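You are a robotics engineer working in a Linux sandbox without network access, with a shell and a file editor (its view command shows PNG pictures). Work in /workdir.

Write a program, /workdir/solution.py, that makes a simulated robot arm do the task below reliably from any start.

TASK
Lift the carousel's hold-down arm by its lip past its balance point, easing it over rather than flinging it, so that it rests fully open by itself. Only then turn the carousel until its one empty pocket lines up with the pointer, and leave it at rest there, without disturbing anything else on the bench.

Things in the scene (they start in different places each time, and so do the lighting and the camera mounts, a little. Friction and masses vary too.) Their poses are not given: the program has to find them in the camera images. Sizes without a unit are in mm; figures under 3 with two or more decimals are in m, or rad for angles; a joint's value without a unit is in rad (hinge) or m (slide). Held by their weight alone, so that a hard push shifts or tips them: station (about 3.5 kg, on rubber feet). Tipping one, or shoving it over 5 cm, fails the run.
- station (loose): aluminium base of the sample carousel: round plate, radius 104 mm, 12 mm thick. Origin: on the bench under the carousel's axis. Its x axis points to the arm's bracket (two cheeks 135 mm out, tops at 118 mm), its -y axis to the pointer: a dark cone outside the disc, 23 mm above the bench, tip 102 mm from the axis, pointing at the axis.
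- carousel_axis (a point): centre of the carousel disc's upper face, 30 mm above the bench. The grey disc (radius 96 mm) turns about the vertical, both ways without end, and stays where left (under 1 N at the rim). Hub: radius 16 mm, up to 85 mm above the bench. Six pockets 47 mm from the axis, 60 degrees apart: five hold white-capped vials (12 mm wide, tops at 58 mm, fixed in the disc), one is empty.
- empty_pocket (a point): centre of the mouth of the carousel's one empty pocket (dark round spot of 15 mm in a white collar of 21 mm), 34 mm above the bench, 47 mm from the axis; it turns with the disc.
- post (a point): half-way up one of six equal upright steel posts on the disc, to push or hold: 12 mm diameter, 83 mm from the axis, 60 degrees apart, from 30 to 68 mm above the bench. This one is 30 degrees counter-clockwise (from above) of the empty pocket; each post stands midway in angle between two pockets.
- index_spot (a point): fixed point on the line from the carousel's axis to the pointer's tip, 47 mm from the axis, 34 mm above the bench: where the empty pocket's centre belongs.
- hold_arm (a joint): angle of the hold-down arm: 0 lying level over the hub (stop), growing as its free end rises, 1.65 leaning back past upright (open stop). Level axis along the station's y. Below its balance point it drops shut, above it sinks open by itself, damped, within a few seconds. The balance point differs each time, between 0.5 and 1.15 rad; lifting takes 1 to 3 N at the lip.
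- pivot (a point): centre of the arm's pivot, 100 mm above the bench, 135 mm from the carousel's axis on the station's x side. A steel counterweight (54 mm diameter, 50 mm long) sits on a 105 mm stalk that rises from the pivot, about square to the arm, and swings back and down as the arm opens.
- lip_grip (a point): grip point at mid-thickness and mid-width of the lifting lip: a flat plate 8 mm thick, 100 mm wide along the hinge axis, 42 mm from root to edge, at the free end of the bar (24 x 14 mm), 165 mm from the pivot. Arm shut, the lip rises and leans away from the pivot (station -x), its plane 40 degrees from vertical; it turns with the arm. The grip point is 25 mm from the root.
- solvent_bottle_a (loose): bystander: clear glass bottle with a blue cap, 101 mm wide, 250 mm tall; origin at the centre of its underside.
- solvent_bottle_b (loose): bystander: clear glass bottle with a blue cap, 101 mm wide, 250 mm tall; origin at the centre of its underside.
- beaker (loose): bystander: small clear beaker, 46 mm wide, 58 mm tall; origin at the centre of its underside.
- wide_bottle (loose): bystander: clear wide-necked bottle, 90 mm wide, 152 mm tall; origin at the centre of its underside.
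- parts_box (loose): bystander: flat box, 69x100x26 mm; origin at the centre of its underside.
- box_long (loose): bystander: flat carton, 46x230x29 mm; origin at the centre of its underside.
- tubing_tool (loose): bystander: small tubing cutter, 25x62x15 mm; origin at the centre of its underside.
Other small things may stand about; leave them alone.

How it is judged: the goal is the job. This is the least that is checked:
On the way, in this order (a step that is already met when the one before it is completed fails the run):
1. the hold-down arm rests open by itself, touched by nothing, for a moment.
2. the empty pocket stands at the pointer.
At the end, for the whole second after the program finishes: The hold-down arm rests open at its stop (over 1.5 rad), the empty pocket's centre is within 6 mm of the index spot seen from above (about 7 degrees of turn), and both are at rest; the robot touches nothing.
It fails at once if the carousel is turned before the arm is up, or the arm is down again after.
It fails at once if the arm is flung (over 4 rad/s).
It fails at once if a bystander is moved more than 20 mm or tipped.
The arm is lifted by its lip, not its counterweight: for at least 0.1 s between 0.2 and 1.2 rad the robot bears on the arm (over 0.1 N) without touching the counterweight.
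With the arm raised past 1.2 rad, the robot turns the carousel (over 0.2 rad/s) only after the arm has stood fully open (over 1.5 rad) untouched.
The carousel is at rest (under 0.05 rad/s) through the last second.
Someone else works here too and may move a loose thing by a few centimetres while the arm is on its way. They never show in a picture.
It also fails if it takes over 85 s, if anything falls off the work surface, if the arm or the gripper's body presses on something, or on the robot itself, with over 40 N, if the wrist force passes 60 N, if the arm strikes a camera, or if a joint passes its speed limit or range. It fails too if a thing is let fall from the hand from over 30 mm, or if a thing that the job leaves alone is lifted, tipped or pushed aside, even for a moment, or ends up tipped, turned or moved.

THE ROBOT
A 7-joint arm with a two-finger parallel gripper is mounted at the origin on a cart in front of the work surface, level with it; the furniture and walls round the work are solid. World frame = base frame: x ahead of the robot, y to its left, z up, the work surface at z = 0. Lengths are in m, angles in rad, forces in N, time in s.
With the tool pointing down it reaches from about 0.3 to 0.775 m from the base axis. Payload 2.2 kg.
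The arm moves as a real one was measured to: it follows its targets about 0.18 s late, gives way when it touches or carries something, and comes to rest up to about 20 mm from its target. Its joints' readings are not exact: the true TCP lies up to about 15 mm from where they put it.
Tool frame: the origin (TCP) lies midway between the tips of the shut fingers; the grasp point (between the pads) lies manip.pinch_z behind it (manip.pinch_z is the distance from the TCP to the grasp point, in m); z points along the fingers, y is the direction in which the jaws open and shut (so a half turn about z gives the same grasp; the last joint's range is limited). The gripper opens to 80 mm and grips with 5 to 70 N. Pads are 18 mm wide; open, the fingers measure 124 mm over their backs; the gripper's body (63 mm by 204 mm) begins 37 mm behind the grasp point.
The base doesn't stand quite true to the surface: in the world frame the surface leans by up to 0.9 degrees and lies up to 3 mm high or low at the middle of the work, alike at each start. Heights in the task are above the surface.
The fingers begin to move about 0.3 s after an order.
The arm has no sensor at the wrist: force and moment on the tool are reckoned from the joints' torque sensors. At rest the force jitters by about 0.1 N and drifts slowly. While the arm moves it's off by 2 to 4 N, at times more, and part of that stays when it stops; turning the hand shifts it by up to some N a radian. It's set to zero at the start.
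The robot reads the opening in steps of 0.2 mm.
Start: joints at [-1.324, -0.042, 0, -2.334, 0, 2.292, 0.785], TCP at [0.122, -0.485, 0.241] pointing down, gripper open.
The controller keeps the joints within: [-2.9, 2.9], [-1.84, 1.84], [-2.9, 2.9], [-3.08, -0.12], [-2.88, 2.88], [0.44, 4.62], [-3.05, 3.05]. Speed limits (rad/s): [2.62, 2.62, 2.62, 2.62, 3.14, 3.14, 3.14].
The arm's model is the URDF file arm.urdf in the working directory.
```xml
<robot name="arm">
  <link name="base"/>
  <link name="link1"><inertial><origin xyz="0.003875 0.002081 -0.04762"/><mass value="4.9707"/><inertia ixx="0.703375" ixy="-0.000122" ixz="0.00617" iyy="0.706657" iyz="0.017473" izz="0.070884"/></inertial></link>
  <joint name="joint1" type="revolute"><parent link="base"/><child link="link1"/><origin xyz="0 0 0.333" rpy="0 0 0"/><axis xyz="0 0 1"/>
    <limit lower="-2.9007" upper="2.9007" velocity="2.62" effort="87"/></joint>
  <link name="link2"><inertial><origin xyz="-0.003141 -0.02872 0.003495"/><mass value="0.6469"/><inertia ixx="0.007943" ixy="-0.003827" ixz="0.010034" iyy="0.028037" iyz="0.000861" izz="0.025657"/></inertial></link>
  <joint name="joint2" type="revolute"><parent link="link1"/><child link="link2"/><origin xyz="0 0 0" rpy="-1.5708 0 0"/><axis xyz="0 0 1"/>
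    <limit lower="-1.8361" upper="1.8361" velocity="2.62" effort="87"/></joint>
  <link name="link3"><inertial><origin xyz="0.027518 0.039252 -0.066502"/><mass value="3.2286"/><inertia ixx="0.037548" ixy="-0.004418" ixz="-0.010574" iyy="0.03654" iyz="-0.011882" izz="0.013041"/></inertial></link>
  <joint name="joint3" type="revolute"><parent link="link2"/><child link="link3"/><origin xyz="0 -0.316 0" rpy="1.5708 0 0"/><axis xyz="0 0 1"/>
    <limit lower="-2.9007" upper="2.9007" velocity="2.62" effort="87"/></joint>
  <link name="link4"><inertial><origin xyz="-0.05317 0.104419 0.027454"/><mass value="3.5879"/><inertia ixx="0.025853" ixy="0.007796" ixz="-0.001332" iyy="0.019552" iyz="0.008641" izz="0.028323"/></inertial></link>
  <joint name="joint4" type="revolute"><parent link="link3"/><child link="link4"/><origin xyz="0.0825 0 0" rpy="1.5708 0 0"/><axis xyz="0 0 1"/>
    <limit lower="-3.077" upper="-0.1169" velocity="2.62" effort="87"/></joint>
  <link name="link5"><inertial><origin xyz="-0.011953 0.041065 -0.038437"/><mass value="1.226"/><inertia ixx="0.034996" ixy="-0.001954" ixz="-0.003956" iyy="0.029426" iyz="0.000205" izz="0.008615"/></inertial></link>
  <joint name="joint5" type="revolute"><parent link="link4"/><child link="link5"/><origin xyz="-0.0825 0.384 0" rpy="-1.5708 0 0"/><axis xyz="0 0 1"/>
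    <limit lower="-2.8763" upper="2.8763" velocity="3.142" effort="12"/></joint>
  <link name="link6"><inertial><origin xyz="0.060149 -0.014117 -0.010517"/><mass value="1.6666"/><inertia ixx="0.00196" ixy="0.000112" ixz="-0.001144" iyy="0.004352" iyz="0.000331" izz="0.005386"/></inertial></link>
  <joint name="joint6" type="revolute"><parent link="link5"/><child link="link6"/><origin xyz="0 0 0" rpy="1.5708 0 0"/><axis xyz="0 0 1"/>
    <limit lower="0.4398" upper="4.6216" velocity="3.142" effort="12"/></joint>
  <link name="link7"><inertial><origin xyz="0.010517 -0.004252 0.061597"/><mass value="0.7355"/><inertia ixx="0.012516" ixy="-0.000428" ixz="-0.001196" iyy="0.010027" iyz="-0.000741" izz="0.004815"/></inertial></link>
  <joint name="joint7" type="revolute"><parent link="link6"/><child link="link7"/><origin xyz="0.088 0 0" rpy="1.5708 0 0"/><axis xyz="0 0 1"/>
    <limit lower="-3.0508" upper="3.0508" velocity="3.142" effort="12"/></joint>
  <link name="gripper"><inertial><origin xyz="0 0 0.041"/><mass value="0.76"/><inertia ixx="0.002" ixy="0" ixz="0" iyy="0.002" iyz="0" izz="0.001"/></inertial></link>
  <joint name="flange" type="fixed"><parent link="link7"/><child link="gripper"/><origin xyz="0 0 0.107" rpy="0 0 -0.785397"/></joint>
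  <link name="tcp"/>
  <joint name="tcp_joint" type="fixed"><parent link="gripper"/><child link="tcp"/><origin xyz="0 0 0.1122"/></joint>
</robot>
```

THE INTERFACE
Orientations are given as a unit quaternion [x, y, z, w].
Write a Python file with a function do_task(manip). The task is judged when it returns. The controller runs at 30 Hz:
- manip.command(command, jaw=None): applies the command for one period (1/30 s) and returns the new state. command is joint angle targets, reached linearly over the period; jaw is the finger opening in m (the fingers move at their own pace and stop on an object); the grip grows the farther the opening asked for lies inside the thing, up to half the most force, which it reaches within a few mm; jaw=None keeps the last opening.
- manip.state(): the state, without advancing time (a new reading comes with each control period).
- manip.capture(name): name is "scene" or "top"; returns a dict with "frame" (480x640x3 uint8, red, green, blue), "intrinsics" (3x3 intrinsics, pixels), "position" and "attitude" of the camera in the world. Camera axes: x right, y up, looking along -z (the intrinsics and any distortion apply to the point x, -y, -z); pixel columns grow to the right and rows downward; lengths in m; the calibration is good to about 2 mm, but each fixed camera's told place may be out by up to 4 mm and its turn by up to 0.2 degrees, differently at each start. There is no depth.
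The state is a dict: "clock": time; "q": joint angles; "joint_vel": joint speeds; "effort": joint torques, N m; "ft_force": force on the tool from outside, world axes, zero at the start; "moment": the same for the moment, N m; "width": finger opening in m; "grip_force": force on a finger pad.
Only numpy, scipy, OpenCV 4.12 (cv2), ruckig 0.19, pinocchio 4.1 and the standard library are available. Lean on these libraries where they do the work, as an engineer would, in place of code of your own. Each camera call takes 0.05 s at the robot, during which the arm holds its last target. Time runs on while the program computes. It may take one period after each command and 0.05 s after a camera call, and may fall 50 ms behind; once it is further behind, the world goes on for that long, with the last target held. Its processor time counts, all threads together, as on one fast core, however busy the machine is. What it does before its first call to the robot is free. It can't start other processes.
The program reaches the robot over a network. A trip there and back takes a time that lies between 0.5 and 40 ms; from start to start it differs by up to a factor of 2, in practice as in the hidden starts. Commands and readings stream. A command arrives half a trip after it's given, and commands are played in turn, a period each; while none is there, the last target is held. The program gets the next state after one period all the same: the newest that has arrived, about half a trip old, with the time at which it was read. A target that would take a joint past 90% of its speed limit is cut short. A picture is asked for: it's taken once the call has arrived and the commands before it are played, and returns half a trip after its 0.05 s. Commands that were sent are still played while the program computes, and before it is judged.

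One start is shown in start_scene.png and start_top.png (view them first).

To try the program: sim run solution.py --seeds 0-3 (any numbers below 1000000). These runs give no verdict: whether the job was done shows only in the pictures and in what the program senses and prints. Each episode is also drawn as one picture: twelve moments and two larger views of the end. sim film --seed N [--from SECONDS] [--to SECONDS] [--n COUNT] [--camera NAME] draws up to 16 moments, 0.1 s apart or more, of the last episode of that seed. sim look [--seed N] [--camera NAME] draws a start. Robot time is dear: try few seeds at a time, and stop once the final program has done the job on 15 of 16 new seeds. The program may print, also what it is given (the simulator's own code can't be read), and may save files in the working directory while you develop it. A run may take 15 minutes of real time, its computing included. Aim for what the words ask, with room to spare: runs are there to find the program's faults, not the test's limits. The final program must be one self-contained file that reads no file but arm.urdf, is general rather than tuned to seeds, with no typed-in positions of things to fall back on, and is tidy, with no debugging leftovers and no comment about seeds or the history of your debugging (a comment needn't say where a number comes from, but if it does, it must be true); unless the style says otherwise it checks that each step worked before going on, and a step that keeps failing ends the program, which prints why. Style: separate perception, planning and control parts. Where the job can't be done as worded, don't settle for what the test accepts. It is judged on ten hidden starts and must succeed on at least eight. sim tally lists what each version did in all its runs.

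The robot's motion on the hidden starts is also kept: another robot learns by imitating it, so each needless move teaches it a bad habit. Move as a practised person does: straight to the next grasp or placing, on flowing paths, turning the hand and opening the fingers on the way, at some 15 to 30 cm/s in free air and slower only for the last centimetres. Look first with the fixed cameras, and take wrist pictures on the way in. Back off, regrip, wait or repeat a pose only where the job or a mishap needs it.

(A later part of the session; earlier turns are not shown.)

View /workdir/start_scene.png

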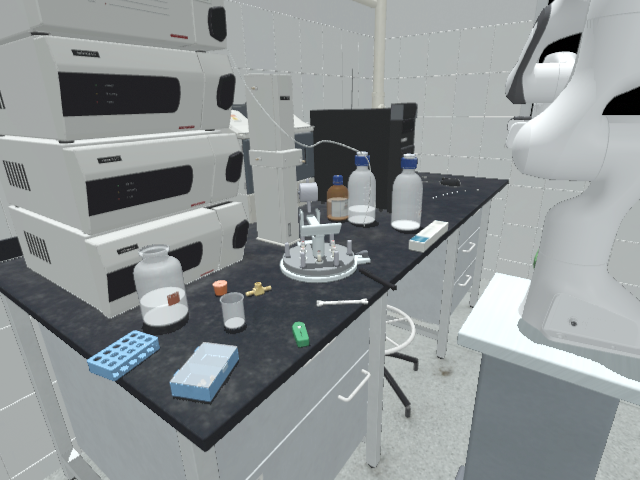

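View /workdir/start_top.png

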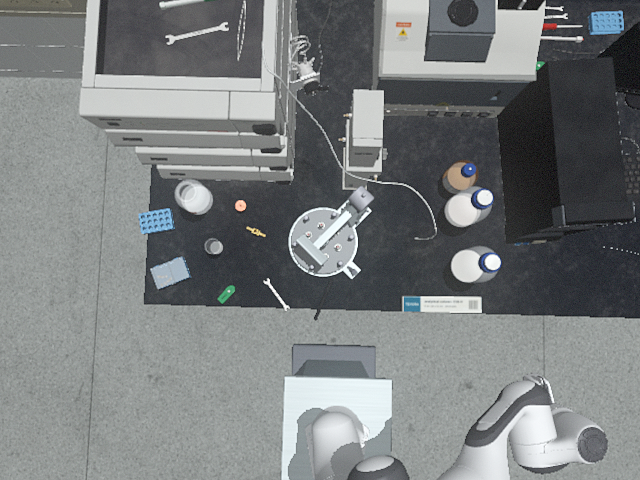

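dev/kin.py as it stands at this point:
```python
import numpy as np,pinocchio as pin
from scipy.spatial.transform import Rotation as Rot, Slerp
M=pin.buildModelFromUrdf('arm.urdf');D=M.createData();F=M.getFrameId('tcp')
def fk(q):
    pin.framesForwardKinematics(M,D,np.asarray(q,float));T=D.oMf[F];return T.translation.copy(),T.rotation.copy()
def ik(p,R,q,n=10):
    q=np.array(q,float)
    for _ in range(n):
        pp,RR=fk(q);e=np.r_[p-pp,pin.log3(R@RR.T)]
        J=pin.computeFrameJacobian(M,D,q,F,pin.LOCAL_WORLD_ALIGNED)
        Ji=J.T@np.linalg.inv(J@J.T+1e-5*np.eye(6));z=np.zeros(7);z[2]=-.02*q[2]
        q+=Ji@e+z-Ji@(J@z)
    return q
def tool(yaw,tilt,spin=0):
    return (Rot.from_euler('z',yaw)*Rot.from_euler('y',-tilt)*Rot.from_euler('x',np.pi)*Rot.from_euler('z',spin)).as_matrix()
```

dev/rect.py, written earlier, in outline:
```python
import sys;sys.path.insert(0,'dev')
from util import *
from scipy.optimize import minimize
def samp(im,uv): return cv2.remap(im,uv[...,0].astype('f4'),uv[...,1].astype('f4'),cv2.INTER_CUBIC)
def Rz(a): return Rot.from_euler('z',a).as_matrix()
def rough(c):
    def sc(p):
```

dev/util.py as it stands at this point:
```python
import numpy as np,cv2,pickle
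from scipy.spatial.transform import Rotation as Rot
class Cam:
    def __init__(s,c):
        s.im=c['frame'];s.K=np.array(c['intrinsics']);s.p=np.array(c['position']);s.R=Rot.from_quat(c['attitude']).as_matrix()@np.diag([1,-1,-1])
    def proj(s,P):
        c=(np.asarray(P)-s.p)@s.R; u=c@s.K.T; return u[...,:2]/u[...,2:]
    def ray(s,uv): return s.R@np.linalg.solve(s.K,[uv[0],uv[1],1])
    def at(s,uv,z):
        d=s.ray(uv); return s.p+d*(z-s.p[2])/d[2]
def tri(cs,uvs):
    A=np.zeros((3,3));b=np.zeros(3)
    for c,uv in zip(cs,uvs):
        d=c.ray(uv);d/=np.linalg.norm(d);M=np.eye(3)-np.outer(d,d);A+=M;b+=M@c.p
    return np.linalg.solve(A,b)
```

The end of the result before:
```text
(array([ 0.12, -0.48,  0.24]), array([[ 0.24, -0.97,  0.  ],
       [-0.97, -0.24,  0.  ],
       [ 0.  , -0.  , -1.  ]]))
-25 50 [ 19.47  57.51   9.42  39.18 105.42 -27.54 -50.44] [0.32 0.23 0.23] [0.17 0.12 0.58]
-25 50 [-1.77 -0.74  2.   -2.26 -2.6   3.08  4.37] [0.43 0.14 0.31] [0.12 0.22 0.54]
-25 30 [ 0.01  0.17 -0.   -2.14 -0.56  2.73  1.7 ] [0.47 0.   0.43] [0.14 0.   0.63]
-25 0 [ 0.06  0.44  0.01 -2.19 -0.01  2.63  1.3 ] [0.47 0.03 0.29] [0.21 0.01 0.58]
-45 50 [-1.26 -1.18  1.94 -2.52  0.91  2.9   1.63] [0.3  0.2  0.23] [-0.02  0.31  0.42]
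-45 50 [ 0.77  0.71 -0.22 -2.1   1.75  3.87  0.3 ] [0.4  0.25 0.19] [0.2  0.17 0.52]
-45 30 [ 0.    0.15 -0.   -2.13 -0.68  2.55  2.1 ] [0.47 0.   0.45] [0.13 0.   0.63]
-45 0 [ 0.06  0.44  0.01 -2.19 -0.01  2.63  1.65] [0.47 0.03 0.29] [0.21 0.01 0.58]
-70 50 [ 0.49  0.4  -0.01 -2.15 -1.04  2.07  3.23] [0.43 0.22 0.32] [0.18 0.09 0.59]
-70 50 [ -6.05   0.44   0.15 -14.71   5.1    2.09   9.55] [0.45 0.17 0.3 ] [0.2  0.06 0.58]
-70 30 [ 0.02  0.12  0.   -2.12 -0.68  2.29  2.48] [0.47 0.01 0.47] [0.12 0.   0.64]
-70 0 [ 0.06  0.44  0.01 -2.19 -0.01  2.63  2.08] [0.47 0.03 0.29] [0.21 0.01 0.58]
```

```bash
cd /workdir; cat >> dev/kin.py <<'E'
def ikreg(p,R,q,qref,n=100,W=np.array([1,1,1,1,1,1,.3])):
    q=np.array(q,float);Wi=np.diag(1/W**2)
    for _ in range(n):
        pp,RR=fk(q);e=np.r_[p-pp,pin.log3(R@RR.T)]
        J=pin.computeFrameJacobian(M,D,q,F,pin.LOCAL_WORLD_ALIGNED)
        Ji=Wi@J.T@np.linalg.inv(J@Wi@J.T+1e-6*np.eye(6));z=.3*(qref-q)
        d=Ji@e+z-Ji@(J@z);q+=d*min(1,.2/np.abs(d).max())
    return q
E
python - <<'E'
import sys;sys.path.insert(0,'dev')
from kin import *
np.set_printoptions(precision=2,suppress=True)
qr=np.array([0,.2,0,-2.1,0,2.3,1.5])
for T in (50,45):
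 for yaw in(-20,-30,-45,-70):
  y=np.radians(yaw);Z=Rot.from_euler('z',y).as_matrix();o=np.array([.555,.04,0]);q=qr
  for p,t in(([-.11,0,.13],T),([-.05,0,.11],T),([0,0,.2],40),([.1,0,.27],30),([0,0,.07],0)):
    q=ikreg(o+Z@p,tool(y,np.radians(t)),q,qr);fk(q);J=pin.computeFrameJacobian(M,D,q,F,pin.LOCAL_WORLD_ALIGNED);print(yaw,t,q,D.oMi[5].translation,D.oMi[4].translation,np.linalg.svd(J)[1][-1].round(3))
E
```

```text
-20 50 [ 0.11  0.06  0.14 -2.65 -2.19  2.58  3.45] [0.33 0.08 0.33] [0.1  0.02 0.64] 0.154
-20 50 [ 0.01  0.22  0.15 -2.48 -2.28  2.6   3.46] [0.38 0.06 0.31] [0.15 0.01 0.62] 0.17
-20 40 [ 0.01  0.1  -0.01 -2.38 -1.61  2.92  2.67] [0.41 0.   0.39] [0.11 0.   0.64] 0.096
-20 30 [ 0.07  0.18 -0.07 -2.15 -0.48  2.78  1.56] [0.47 0.   0.43] [0.14 0.   0.63] 0.164
-20 0 [ 0.04  0.44  0.03 -2.19 -0.03  2.63  1.23] [0.47 0.03 0.29] [0.21 0.01 0.58] 0.21
-30 50 [ 0.18  0.1   0.16 -2.6  -1.87  2.48  3.36] [0.33 0.11 0.33] [0.11 0.03 0.64] 0.166
-30 50 [ 0.12  0.24  0.1  -2.46 -2.    2.52  3.38] [0.39 0.09 0.31] [0.15 0.03 0.62] 0.178
-30 40 [ 0.06  0.09  0.   -2.39 -1.44  2.77  2.69] [0.41 0.03 0.39] [0.11 0.01 0.64] 0.128
-30 30 [ 0.07  0.17 -0.07 -2.14 -0.59  2.7   1.8 ] [0.47 0.   0.44] [0.13 0.   0.63] 0.177
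-30 0 [ 0.04  0.44  0.03 -2.19 -0.02  2.63  1.4 ] [0.47 0.03 0.29] [0.21 0.01 0.58] 0.21
-45 50 [ 0.3   0.19  0.14 -2.47 -1.49  2.31  3.29] [0.35 0.17 0.32] [0.13 0.05 0.63] 0.204
-45 50 [ 0.26  0.29  0.05 -2.38 -1.62  2.38  3.3 ] [0.4  0.13 0.31] [0.16 0.05 0.61] 0.207
-45 40 [ 0.13  0.11  0.03 -2.35 -1.23  2.56  2.76] [0.42 0.06 0.39] [0.12 0.02 0.64] 0.18
-45 30 [ 0.06  0.15 -0.06 -2.13 -0.67  2.55  2.09] [0.47 0.   0.45] [0.13 0.   0.63] 0.194
-45 0 [ 0.05  0.44  0.02 -2.19 -0.02  2.63  1.66] [0.47 0.03 0.29] [0.21 0.01 0.58] 0.21
-70 50 [ 0.48  0.4   0.04 -2.13 -1.02  2.03  3.25] [0.42 0.24 0.32] [0.18 0.1  0.59] 0.212
-70 50 [ 0.43  0.43 -0.04 -2.15 -1.11  2.14  3.25] [0.44 0.18 0.3 ] [0.19 0.08 0.59] 0.214
-70 40 [ 0.22  0.2   0.02 -2.2  -0.94  2.22  2.92] [0.45 0.11 0.4 ] [0.14 0.03 0.63] 0.215
-70 30 [ 0.06  0.12 -0.04 -2.12 -0.68  2.29  2.47] [0.47 0.01 0.46] [0.12 0.   0.64] 0.205
-70 0 [ 0.06  0.44  0.02 -2.19 -0.01  2.63  2.09] [0.47 0.03 0.29] [0.21 0.01 0.58] 0.21
-20 45 [ 0.08  0.06  0.12 -2.62 -2.12  2.69  3.35] [0.34 0.07 0.34] [0.1  0.02 0.64] 0.136
-20 45 [-0.03  0.23  0.15 -2.45 -2.2   2.7   3.35] [0.4  0.05 0.32] [0.15 0.01 0.62] 0.149
-20 40 [ 0.01  0.1  -0.01 -2.38 -1.61  2.92  2.67] [0.41 0.   0.39] [0.11 0.   0.64] 0.096
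-20 30 [ 0.07  0.18 -0.07 -2.15 -0.48  2.78  1.56] [0.47 0.   0.43] [0.14 0.   0.63] 0.164
-20 0 [ 0.04  0.44  0.03 -2.19 -0.03  2.63  1.23] [0.47 0.03 0.29] [0.21 0.01 0.58] 0.21
-30 45 [ 0.15  0.09  0.14 -2.59 -1.8   2.58  3.26] [0.34 0.1  0.33] [0.11 0.03 0.64] 0.15
-30 45 [ 0.09  0.24  0.09 -2.44 -1.92  2.62  3.28] [0.39 0.07 0.31] [0.15 0.02 0.62] 0.159
-30 40 [ 0.06  0.09  0.   -2.39 -1.44  2.77  2.69] [0.41 0.03 0.39] [0.11 0.01 0.64] 0.128
-30 30 [ 0.07  0.17 -0.07 -2.14 -0.59  2.7   1.8 ] [0.47 0.   0.44] [0.13 0.   0.63] 0.177
-30 0 [ 0.04  0.44  0.03 -2.19 -0.02  2.63  1.4 ] [0.47 0.03 0.29] [0.21 0.01 0.58] 0.21
-45 45 [ 0.27  0.17  0.13 -2.47 -1.43  2.4   3.2 ] [0.36 0.15 0.33] [0.13 0.05 0.63] 0.191
-45 45 [ 0.23  0.28  0.04 -2.38 -1.55  2.47  3.21] [0.4  0.11 0.31] [0.16 0.04 0.61] 0.191
-45 40 [ 0.13  0.11  0.03 -2.35 -1.23  2.56  2.76] [0.42 0.06 0.39] [0.12 0.02 0.64] 0.18
-45 30 [ 0.06  0.15 -0.06 -2.13 -0.67  2.55  2.09] [0.47 0.   0.45] [0.13 0.   0.63] 0.194
-45 0 [ 0.05  0.44  0.02 -2.19 -0.02  2.63  1.66] [0.47 0.03 0.29] [0.21 0.01 0.58] 0.21
-70 45 [ 0.44  0.37  0.05 -2.15 -0.98  2.11  3.2 ] [0.43 0.23 0.33] [0.17 0.09 0.6 ] 0.213
-70 45 [ 0.39  0.41 -0.03 -2.17 -1.06  2.21  3.19] [0.45 0.17 0.31] [0.19 0.07 0.59] 0.214
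-70 40 [ 0.22  0.2   0.02 -2.2  -0.94  2.22  2.92] [0.45 0.11 0.4 ] [0.14 0.03 0.63] 0.215
-70 30 [ 0.06  0.12 -0.04 -2.12 -0.68  2.29  2.47] [0.47 0.01 0.46] [0.12 0.   0.64] 0.205
-70 0 [ 0.06  0.44  0.02 -2.19 -0.01  2.63  2.09] [0.47 0.03 0.29] [0.21 0.01 0.58] 0.21
```

```bash
cd /workdir; cat > dev/probe1.py <<'E'
import sys;sys.path.insert(0,'dev')
from kin import *
from rect import rough,Cam,pickle,Rz
qr=np.array([0,.2,0,-2.1,0,2.3,-1.])
def do_task(m):
    c={n:m.capture(n) for n in('top','scene')}
    p,yaw=rough(Cam(c['top']));o=np.r_[p,0];Z=Rz(yaw)
    log=[];shots=[('start',c,m.state())];cur=[np.array(m.state()['q'])]
    def cmd(q,jaw=None):
        s=m.command(q,jaw);log.append((q.copy(),s));cur[0]=q
    def goj(q,T,jaw=None):
        a=cur[0];n=int(T*30)
        for i in range(1,n+1):
            u=i/n;cmd(a+(q-a)*u**3*(10-15*u+6*u*u),jaw)
    def shot(name,jaw=None,T=1.):
        for _ in range(int(T*30)):cmd(cur[0],jaw)
        shots.append((name,{n:m.capture(n) for n in('top','scene')},m.state()))
    I=lambda p,t,sp=0:ikreg(o+Z@p,tool(yaw,np.radians(t),np.pi+sp),qr,qr,60)
    q=cur[0].copy();q[1]=-.3;q[3]=-2.25;q[5]=1.95;q[0]=-.8;goj(q,1.5)
    goj(I([-.12,0,.25],30),2.5,.06);shot('a')
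    goj(I([-.11,0,.13],50),1.5);shot('b');shot('c',0.)
    goj(I([-.08,0,.22],20),1.5,.06);
    goj(I([-.02,0,.19],0),1.5);shot('d')
    goj(I([-.02,0,.19],0,-.8),1.2);shot('e')
    goj(I([-.02,0,.19],0,-1.57),1.2);shot('f')
    pickle.dump(dict(log=log,shots=shots,o=o,yaw=yaw),open(f'data/p1_{p[0]*1e4:.0f}.pkl','wb'))
E
sim run dev/probe1.py --seeds 3; ls data
```

```text
seed 3: ran (19.21 s, 0.19 s of it while the program computed)
  peaks (forces smoothed over 0.04 s; joint_speed as a share of its limit): {'wrist_N': 1.32, 'joint_speed': 0.44}; upsets: ['station was moved 25 mm at 3.5 s']
seed 3 drawn, picture: /workdir/pics/film_13_3.png
1 run
p1_5486.pkl
s0.pkl
s1.pkl
s10.pkl
s11.pkl
s2.pkl
s3.pkl
s4.pkl
s5.pkl
s6.pkl
s7.pkl
s8.pkl
s9.pkl
```

```bash
cd /workdir; cat > dev/v1.py <<'E'
import sys;sys.path.insert(0,'dev')
from kin import *
from util import *
np.set_printoptions(precision=4,suppress=True,linewidth=200)
d=pickle.load(open(sys.argv[1],'rb'));rows=[[],[]]
for name,c,s in d['shots'][1:]:
    p,R=fk(s['q'])
    for k,n in enumerate(('top','scene')):
        C=Cam(c[n]);u=C.proj(p-R[:,2]*.04).astype(int);h=55;z=6
        im=cv2.resize(C.im[u[1]-h:u[1]+h,u[0]-h:u[0]+h,::-1],None,fx=z,fy=z,interpolation=cv2.INTER_CUBIC)
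        w=s['width']/2
        for P in [[0,w,0],[0,-w,0]]+[[a*.0315,b*.102,-.046] for a in(1,-1) for b in(1,-1)]:
            v=(C.proj(p+R@P)-u+h+.5)*z;cv2.circle(im,tuple(v.astype(int)),3,(0,0,255),-1)
        rows[k].append(im)
cv2.imwrite('/tmp/a.png',np.vstack([np.hstack(r[:3]) for r in rows]));cv2.imwrite('/tmp/b.png',np.vstack([np.hstack(r[3:]) for r in rows]))
for q,s in d['log'][::8]: print(round(s['clock'],2),(s['q']-q),(fk(s['q'])[0]-fk(q)[0])*1e3,s['ft_force'].round(1),s['width'])
E
python dev/v1.py data/p1_5486.pkl
```

View /tmp/a.png

View /tmp/b.png

View /workdir/pics/film_13_3.png

```text
0.34 [-0.0001  0.      0.     -0.     -0.      0.     -0.    ] [-0.0256 -0.0058 -0.0161] [-0.1  0.   0.1] 0.0804
0.61 [-0.0296  0.0149  0.     -0.0075  0.      0.0198 -0.    ] [-14.2287  -3.7451  -8.9347] [-1.  -1.6 -0.6] 0.0804
0.88 [-0.0957  0.0635  0.     -0.0263  0.      0.0876  0.    ] [-43.0421 -19.9843 -35.3071] [-0.8 -1.6 -2.5] 0.0804
1.14 [-0.1214  0.0842  0.0004 -0.0305  0.      0.1099 -0.    ] [-46.5505 -37.366  -45.2532] [-0.5 -0.4 -1.9] 0.0804
1.41 [-0.0921  0.064   0.0025 -0.0258  0.      0.0882 -0.    ] [-26.3138 -35.2914 -34.6719] [ 0.4  0.2 -2.3] 0.0804
1.68 [-0.0321  0.0232  0.0035 -0.0225  0.      0.049  -0.    ] [ -6.37   -12.642  -17.1083] [-0.9  0.6 -0.3] 0.0804
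1.94 [-0.0046  0.0015  0.0032 -0.0217  0.001   0.0291  0.002 ] [-0.2422 -0.4682 -8.4283] [-0.9 -0.2 -1.3] 0.0804
2.21 [-0.028  -0.0018 -0.0038 -0.0127  0.0229  0.0132  0.0439] [-8.2775 -7.0189 -4.0942] [-1.7 -0.5 -1.9] 0.07512
2.48 [-0.0645 -0.0113 -0.0191  0.0124  0.0613 -0.0331  0.11  ] [-22.3067 -18.7948   7.5798] [-2.  -1.6 -1.2] 0.06024
2.74 [-0.0991 -0.0165 -0.0283  0.0319  0.0913 -0.0683  0.1792] [-32.1475 -35.1348  14.613 ] [-1.7 -0.4 -1.4] 0.060000000000000005
3.01 [-0.1188 -0.0119 -0.0326  0.0431  0.1094 -0.0792  0.2274] [-30.103  -53.2145  15.0916] [-1.6 -1.4 -1.5] 0.060000000000000005
3.27 [-0.1175 -0.0075 -0.0309  0.047   0.1112 -0.0804  0.2401] [-17.4801 -62.7191  14.3025] [-3.   0.  -1.2] 0.060000000000000005
3.54 [-0.0956 -0.0045 -0.024   0.0406  0.0962 -0.0705  0.2128] [ -2.7593 -56.4327  11.6942] [-3.  -1.6 -1.1] 0.060000000000000005
3.81 [-0.0596 -0.0027 -0.0142  0.026   0.0689 -0.0517  0.153 ] [  3.6226 -37.0485   7.0853] [-2.3 -1.6 -0.7] 0.060000000000000005
4.08 [-0.0217 -0.0017 -0.0046  0.0094  0.0383 -0.03    0.0808] [  0.7809 -14.9468   1.8015] [-2.9 -2.7 -0.1] 0.060000000000000005
4.34 [ 0.0006 -0.0013  0.0004 -0.0009  0.0183 -0.0155  0.0287] [-2.9712 -1.9746 -1.4296] [-3.  -3.8 -0.7] 0.060000000000000005
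4.61 [ 0.0017 -0.0013  0.0005 -0.0017  0.0153 -0.0134  0.0155] [-3.0363 -1.2938 -1.5853] [-2.3 -3.5  0.2] 0.060000000000000005
4.88 [ 0.0017 -0.0013  0.0005 -0.0017  0.015  -0.0133  0.0143] [-3.0172 -1.2885 -1.5701] [-2.6 -2.9  0.1] 0.060000000000000005
5.14 [ 0.0017 -0.0013  0.0005 -0.0017  0.015  -0.0133  0.0142] [-3.0178 -1.2922 -1.572 ] [-2.5 -3.  -0. ] 0.060000000000000005
5.53 [ 0.0013 -0.0022  0.0007 -0.0018  0.0171 -0.013   0.012 ] [-3.0093 -1.2478 -1.2112] [-2.4 -3.  -0.2] 0.060000000000000005
5.79 [-0.0148 -0.0331  0.0095 -0.0058  0.0791  0.0006 -0.0676] [-2.6115 -0.204  10.1174] [-0.5 -3.3 -0.1] 0.060000000000000005
6.06 [-0.0482 -0.0849  0.029  -0.0188  0.1664  0.0367 -0.1865] [-2.7784  1.4622 26.3853] [-1.9 -2.9  1.2] 0.060000000000000005
6.33 [-0.0562 -0.1024  0.0332 -0.0318  0.1876  0.0529 -0.2108] [-7.6975  0.4612 26.9425] [-2.  -2.8 -0.1] 0.060000000000000005
6.59 [-0.0445 -0.079   0.0261 -0.0393  0.1321  0.0466 -0.1489] [-12.9022  -3.1891  14.9463] [-1.2 -3.  -0.3] 0.060000000000000005
6.86 [-0.0237 -0.0306  0.015  -0.029   0.0476  0.0274 -0.0562] [-11.4575  -2.7611   0.5958] [-2.1 -2.6 -1.3] 0.060000000000000005
7.12 [-0.0161 -0.012   0.0106 -0.0204  0.0211  0.0204 -0.0276] [-9.0643 -1.6362 -3.675 ] [-1.9 -4.3 -0.5] 0.060000000000000005
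7.39 [-0.0161 -0.012   0.0102 -0.0185  0.0208  0.0204 -0.0276] [-8.1431 -1.4698 -3.0465] [-1.9 -3.5 -0.6] 0.060000000000000005
7.66 [-0.0161 -0.012   0.0102 -0.0185  0.0208  0.0203 -0.0276] [-8.1438 -1.4692 -3.0458] [-1.9 -3.6 -0.6] 0.060000000000000005
7.92 [-0.0161 -0.012   0.0102 -0.0185  0.0208  0.0203 -0.0276] [-8.1434 -1.4708 -3.0455] [-1.9 -3.7 -0.7] 0.060000000000000005
8.31 [-0.0161 -0.012   0.0102 -0.0185  0.0208  0.0204 -0.0276] [-8.1438 -1.4699 -3.0461] [-2.  -3.6 -0.7] 0.060000000000000005
8.57 [-0.0161 -0.012   0.0102 -0.0186  0.0208  0.0203 -0.0276] [-8.1465 -1.4736 -3.0476] [-1.9 -3.6 -0.8] 0.04176
8.84 [-0.0161 -0.012   0.0102 -0.0185  0.0208  0.0204 -0.0276] [-8.144  -1.4678 -3.0459] [-2.  -3.5 -0.8] 0.01512
9.22 [-0.0159 -0.0118  0.0102 -0.0186  0.0199  0.0202 -0.0267] [-8.1278 -1.4219 -3.0911] [-1.9 -3.4 -0.8] 0.00048
9.49 [-0.0021  0.006   0.0103 -0.0199 -0.0555  0.0035  0.0557] [-6.8047  2.1892 -7.5027] [-2.  -3.2 -0.2] 0.0012000000000000001
9.76 [ 0.0397  0.0598  0.0067 -0.0133 -0.1898 -0.0481  0.2313] [ -7.2184   6.4899 -22.7804] [-2.4 -3.  -0.5] 0.0252
10.03 [ 0.054   0.0848  0.0061 -0.0017 -0.2303 -0.064   0.2822] [-10.752    5.9508 -33.4788] [-1.5 -2.1 -2. ] 0.051840000000000004
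10.29 [ 0.0381  0.064   0.0028  0.0003 -0.1734 -0.0452  0.2107] [-10.8221   3.7721 -29.4852] [-0.7 -3.3 -0.5] 0.060000000000000005
10.56 [ 0.0152  0.0285 -0.     -0.001  -0.0674 -0.0185  0.0871] [ -5.8043   1.421  -14.8594] [-1.9 -3.3 -0.9] 0.060000000000000005
10.82 [ 0.0078  0.0125  0.0006 -0.0038 -0.0298 -0.0057  0.0438] [-3.7452  1.5543 -7.817 ] [-1.9 -3.3 -0.9] 0.060000000000000005
11.09 [ 0.0144 -0.016   0.0108 -0.0352 -0.0756  0.0148  0.0972] [-10.5242   8.2433  -4.5356] [-1.5 -3.  -1.3] 0.060000000000000005
11.36 [ 0.0179 -0.0663  0.0193 -0.0861 -0.1209  0.0524  0.1465] [-18.9212  12.437    3.5811] [-2.8 -2.8 -0.2] 0.060000000000000005
11.62 [ 0.0166 -0.0757  0.0193 -0.0963 -0.1228  0.0597  0.1468] [-19.7568  10.0463   5.6637] [-2.3 -2.1 -0.8] 0.060000000000000005
11.89 [ 0.0109 -0.0489  0.0107 -0.0721 -0.0795  0.0499  0.0968] [-14.509    4.7223   0.9354] [-1.3 -3.  -1.9] 0.060000000000000005
12.16 [ 0.0055 -0.0175  0.0012 -0.0405 -0.0299  0.0345  0.0404] [-8.1013  0.7577 -4.1696] [-1.2 -3.3 -1.8] 0.060000000000000005
12.43 [ 0.0053 -0.0106  0.0001 -0.0323 -0.0217  0.03    0.0316] [-6.4118  0.7921 -4.8845] [-1.7 -4.  -0.8] 0.060000000000000005
12.69 [ 0.0053 -0.0106  0.0001 -0.0321 -0.0217  0.0297  0.0315] [-6.3531  0.8022 -4.7962] [-2.  -3.3 -1.3] 0.060000000000000005
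12.96 [ 0.0053 -0.0106  0.0001 -0.0321 -0.0217  0.0297  0.0315] [-6.3522  0.8024 -4.7953] [-2.  -3.2 -1.4] 0.060000000000000005
13.34 [ 0.0053 -0.0106  0.0001 -0.0321 -0.0217  0.0297  0.0328] [-6.353   0.8016 -4.7942] [-2.1 -3.  -1.6] 0.060000000000000005
13.61 [ 0.006  -0.0106 -0.0006 -0.0321 -0.0215  0.0297  0.1193] [-6.3577  0.8043 -4.794 ] [-1.2 -3.2 -2.2] 0.060000000000000005
13.88 [ 0.0078 -0.0106 -0.0025 -0.0321 -0.0202  0.0295  0.2428] [-6.4048  0.8619 -4.8173] [-1.3 -3.1 -1.4] 0.060000000000000005
14.14 [ 0.0097 -0.0106 -0.0044 -0.0321 -0.0181  0.0288  0.2326] [-6.5646  0.9727 -4.8808] [-1.9 -3.3 -0.6] 0.060000000000000005
14.41 [ 0.0102 -0.0106 -0.0051 -0.0321 -0.0178  0.0281  0.1007] [-6.7055  0.8695 -4.938 ] [-0.4 -3.6 -1.3] 0.060000000000000005
14.68 [ 0.0102 -0.0106 -0.0051 -0.0321 -0.0178  0.0279  0.0356] [-6.7515  0.8587 -4.9584] [-1.5 -2.4 -1.8] 0.060000000000000005
14.94 [ 0.0102 -0.0106 -0.0051 -0.0321 -0.0178  0.0279  0.0301] [-6.7515  0.862  -4.9583] [-1.5 -2.8 -1.7] 0.060000000000000005
15.21 [ 0.0102 -0.0106 -0.0051 -0.0321 -0.0178  0.0279  0.0297] [-6.7509  0.8651 -4.9597] [-1.7 -3.  -1.7] 0.060000000000000005
15.47 [ 0.0102 -0.0106 -0.0051 -0.0321 -0.0178  0.0279  0.0297] [-6.7524  0.8597 -4.9591] [-1.6 -3.  -1.6] 0.060000000000000005
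15.86 [ 0.0106 -0.0106 -0.0055 -0.0321 -0.0177  0.0279  0.0819] [-6.7531  0.8627 -4.96  ] [-1.  -3.1 -1.5] 0.060000000000000005
16.12 [ 0.0122 -0.0106 -0.007  -0.0321 -0.0174  0.0279  0.2115] [-6.7572  0.8675 -4.9619] [-0.9 -3.5 -0.6] 0.060000000000000005
16.39 [ 0.0138 -0.0107 -0.009  -0.0321 -0.017   0.0276  0.2415] [-6.8074  0.6757 -4.9859] [ 0.2 -2.3 -0.3] 0.060000000000000005
16.66 [ 0.0139 -0.0107 -0.01   -0.0321 -0.0168  0.0273  0.131 ] [-6.8271  0.1792 -5.0069] [-0.2 -3.  -1.3] 0.060000000000000005
16.93 [ 0.0139 -0.0107 -0.0101 -0.0321 -0.0168  0.0273  0.0436] [-6.8327  0.1611 -5.0094] [-0.1 -1.2 -0.9] 0.060000000000000005
17.19 [ 0.0139 -0.0107 -0.0101 -0.0321 -0.0168  0.0273  0.0349] [-6.8355  0.1663 -5.0105] [ 0.7 -1.1 -0.5] 0.060000000000000005
17.46 [ 0.0139 -0.0107 -0.0101 -0.0321 -0.0168  0.0273  0.0343] [-6.8359  0.1642 -5.0125] [ 0.6 -1.  -0.4] 0.060000000000000005
17.73 [ 0.0139 -0.0107 -0.0101 -0.0321 -0.0168  0.0273  0.0342] [-6.8382  0.1677 -5.0137] [ 0.7 -1.  -0.4] 0.060000000000000005
```

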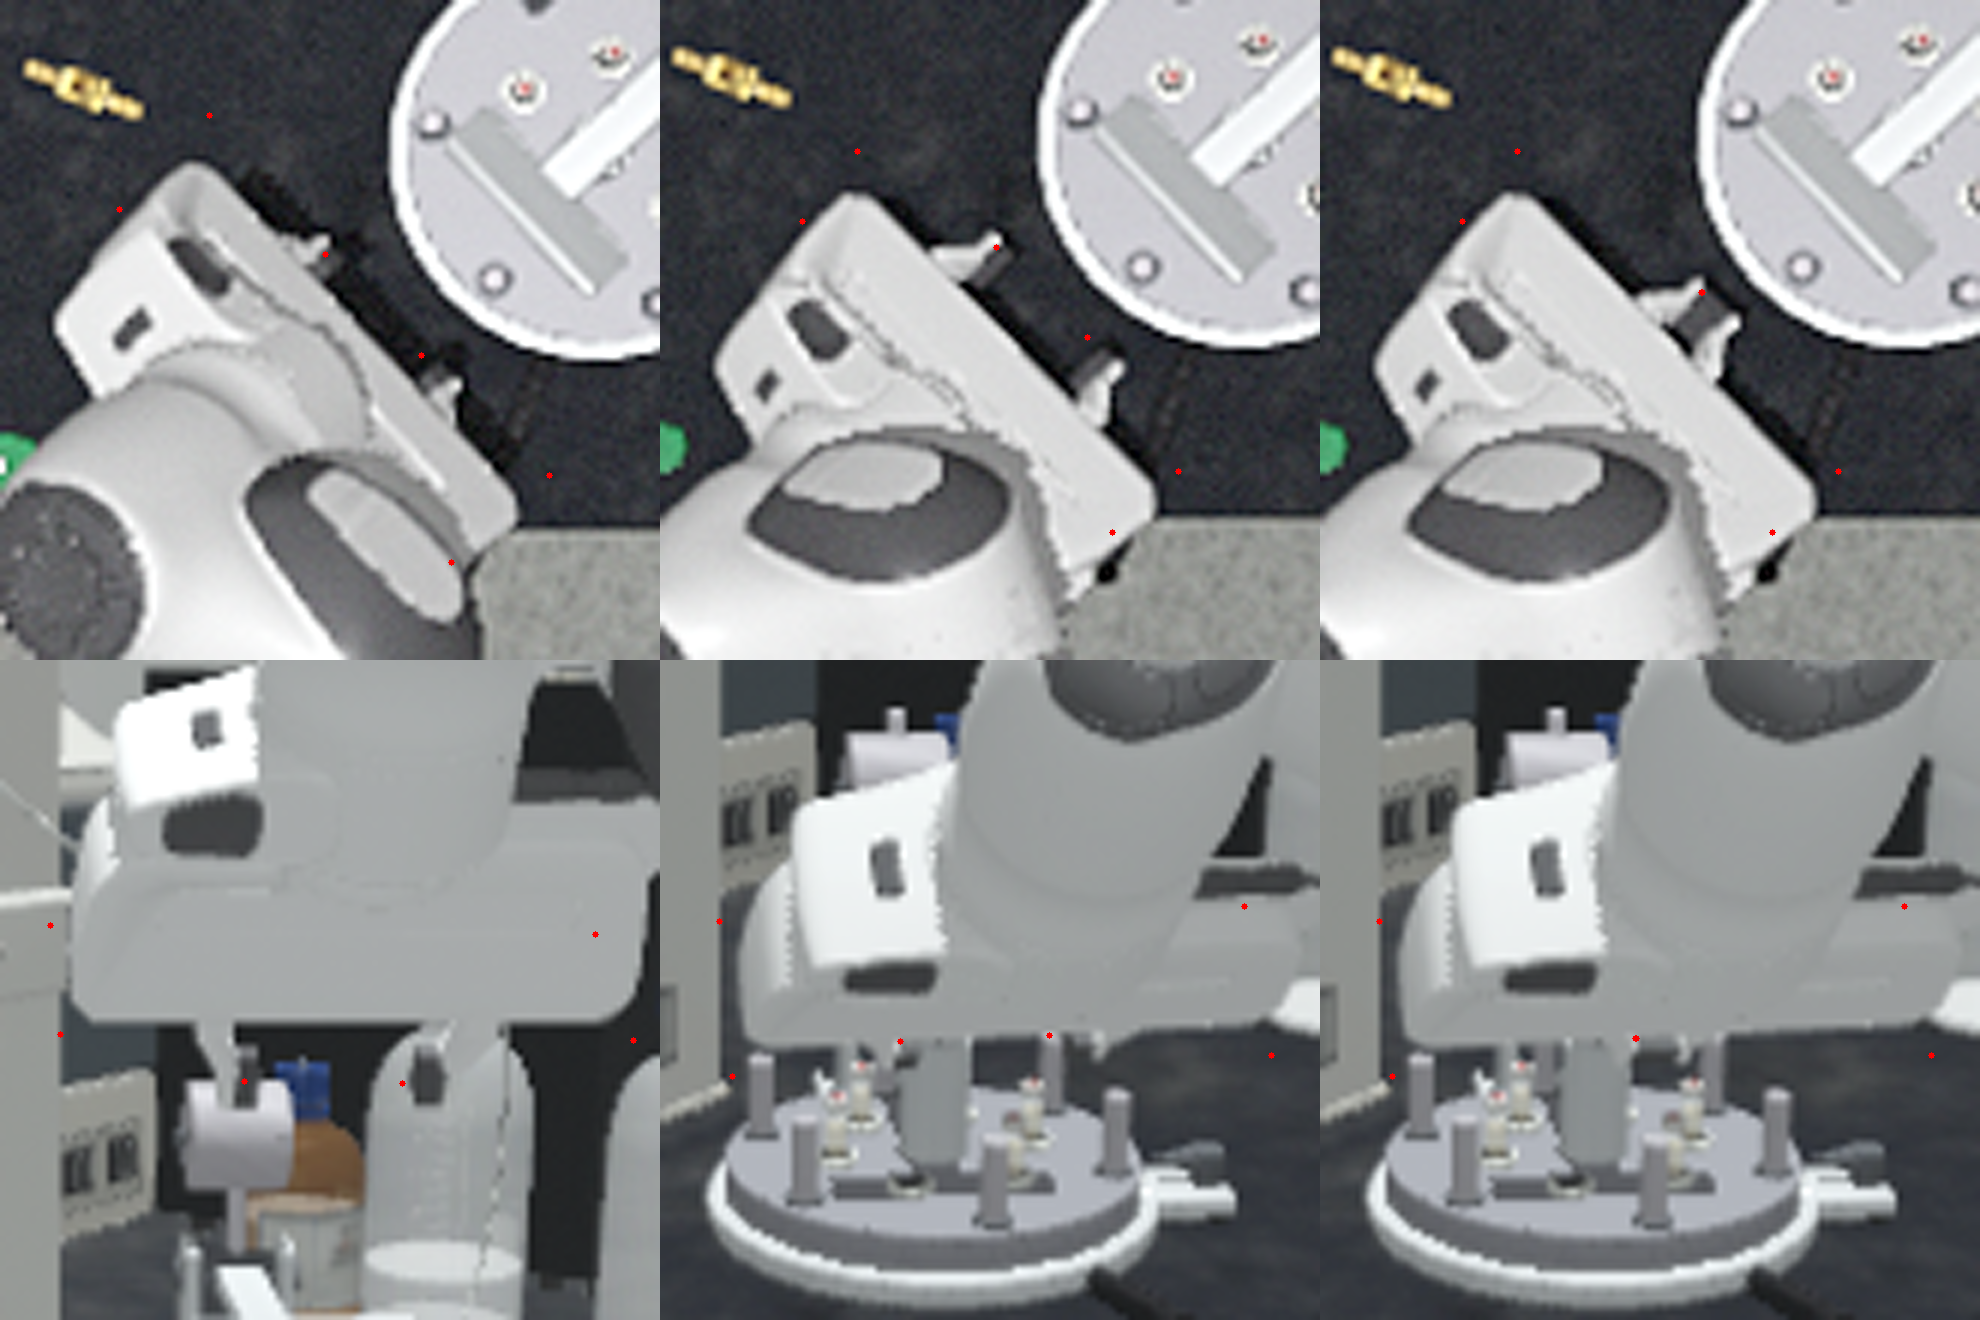

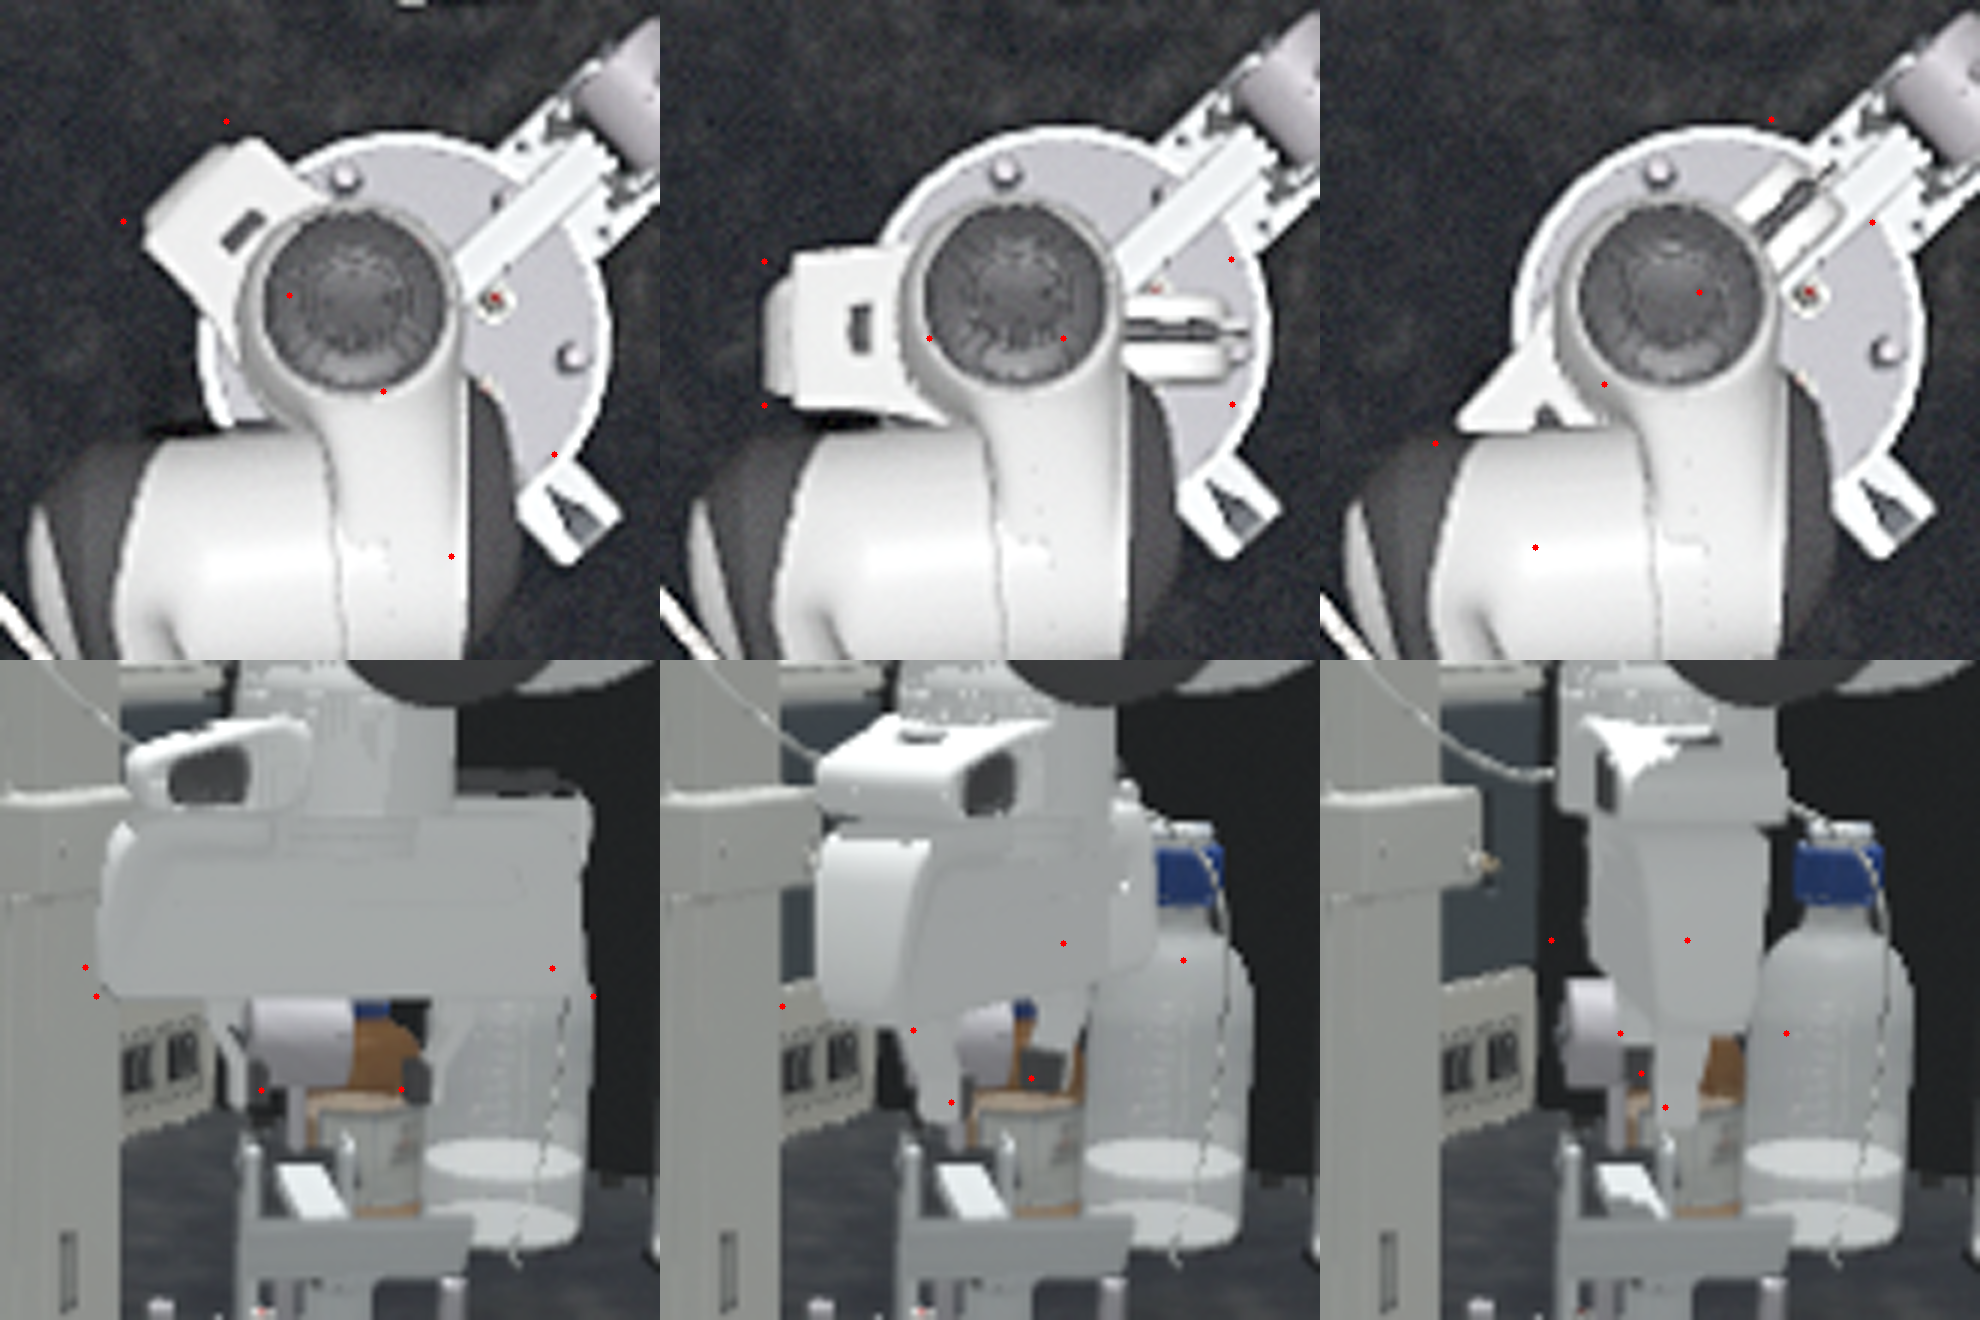

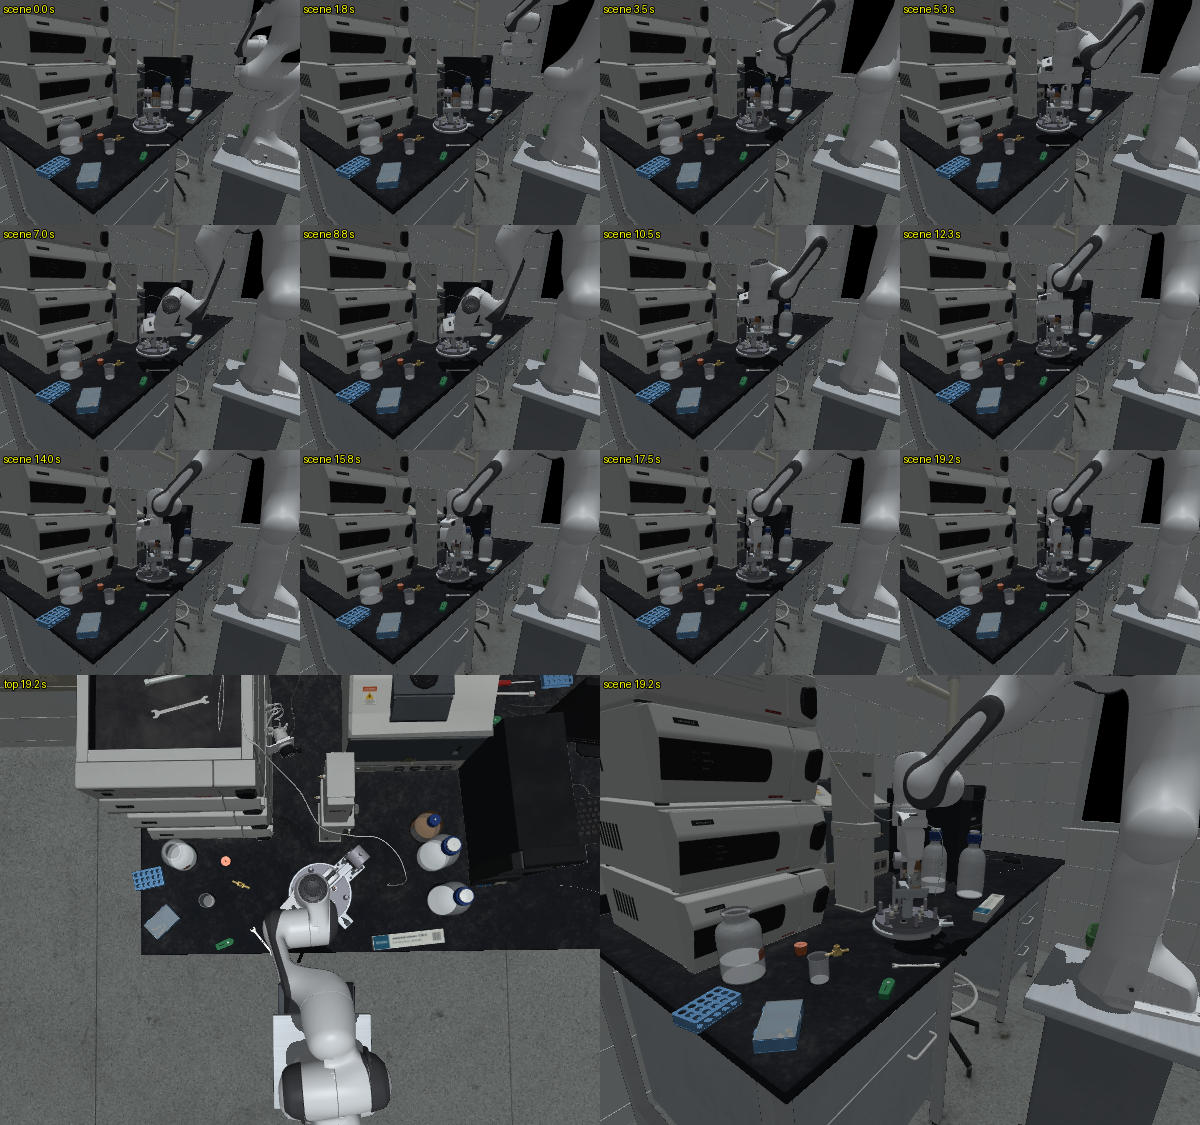

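```bash
cd /workdir; cat > dev/ident.py <<'E'
import sys;sys.path.insert(0,'dev')
from kin import *
import pickle,cv2
from scipy.optimize import least_squares
np.set_printoptions(precision=3,suppress=True,linewidth=200)
d=pickle.load(open('data/p1_5486.pkl','rb'));L=d['log']
t=np.array([s['clock'] for _,s in L]);C=np.array([q for q,_ in L]);Q=np.array([s['q'] for _,s in L]);V=np.array([s['joint_vel'] for _,s in L])
print(np.diff(t)[:12])
A=np.gradient(V,t,axis=0)
Js=np.array([pin.computeFrameJacobian(M,D,q,F,pin.LOCAL_WORLD_ALIGNED) for q in Q])
Ms=np.array([pin.crba(M,D,q).copy() for q in Q]);MA=np.einsum('nij,nj->ni',Ms,A)
def res(x,full=False):
    dl,off=x[0],x[1];Kq=x[2:9];Dq=x[9:16];kx=np.repeat(x[16:18],3);dx=np.repeat(x[18:20],3);f=x[20:27];b=x[27:34]
    Cd=np.array([np.interp(t-dl,t,C[:,j]) for j in range(7)]).T;E=Cd-Q
    J=Js.copy()
    for n in range(len(J)): J[n,:3]+=pin.skew(Rs[n]*off)@J[n,3:]
    w=kx*np.einsum('nij,nj->ni',J,E)-dx*np.einsum('nij,nj->ni',J,V)
    tau=Kq*E-Dq*V+np.einsum('nij,ni->nj',J,w)-MA
    if full:return tau
    r=(tau-f*np.sign(V)-b)*(abs(V)>.02)
    return np.r_[r.ravel(),(Kq-x0[2:9])*.1]
Rs=[fk(q)[1][:,2] for q in Q]
x0=np.r_[.04,.11,40,30,50,25,35,25,10,4,6,5,5,3,2,1,750,15,37,2,[.5]*7,[0]*7]
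r=least_squares(res,x0,x_scale=np.abs(x0)+.1,loss='soft_l1',f_scale=.1);x=r.x
print(x[:2],x[2:9],x[9:16],x[16:20],x[20:27],x[27:],sep='\n');print(np.std(r.fun))
tau=res(x,True);im=np.full((700,1400,3),255,'u1')
for j in range(7):
    for a,col,k in((tau[:,j],(0,0,255),30),(V[:,j],(255,0,0),40),(V[:,j]*0,(0,0,0),1)):
        cv2.polylines(im,[np.c_[t*78,50+100*j-a*k].astype('i4')],False,col)
cv2.imwrite('/tmp/a.png',im)
E
python dev/ident.py
```

View /tmp/a.png

```text
[0.033 0.033 0.033 0.033 0.033 0.033 0.033 0.033 0.033 0.033 0.033 0.033]
[0.074 0.106]
[34.192 25.766 50.261 17.856 18.561 25.528  4.064]
[3.335 5.132 5.445 4.833 1.529 2.222 0.358]
[374.594  11.886  36.079   1.555]
[0.754 0.982 0.596 0.754 0.475 0.55  0.305]
[-0.18  -1.309 -0.085  1.197 -0.045  0.     0.029]
0.06111066559686023
```

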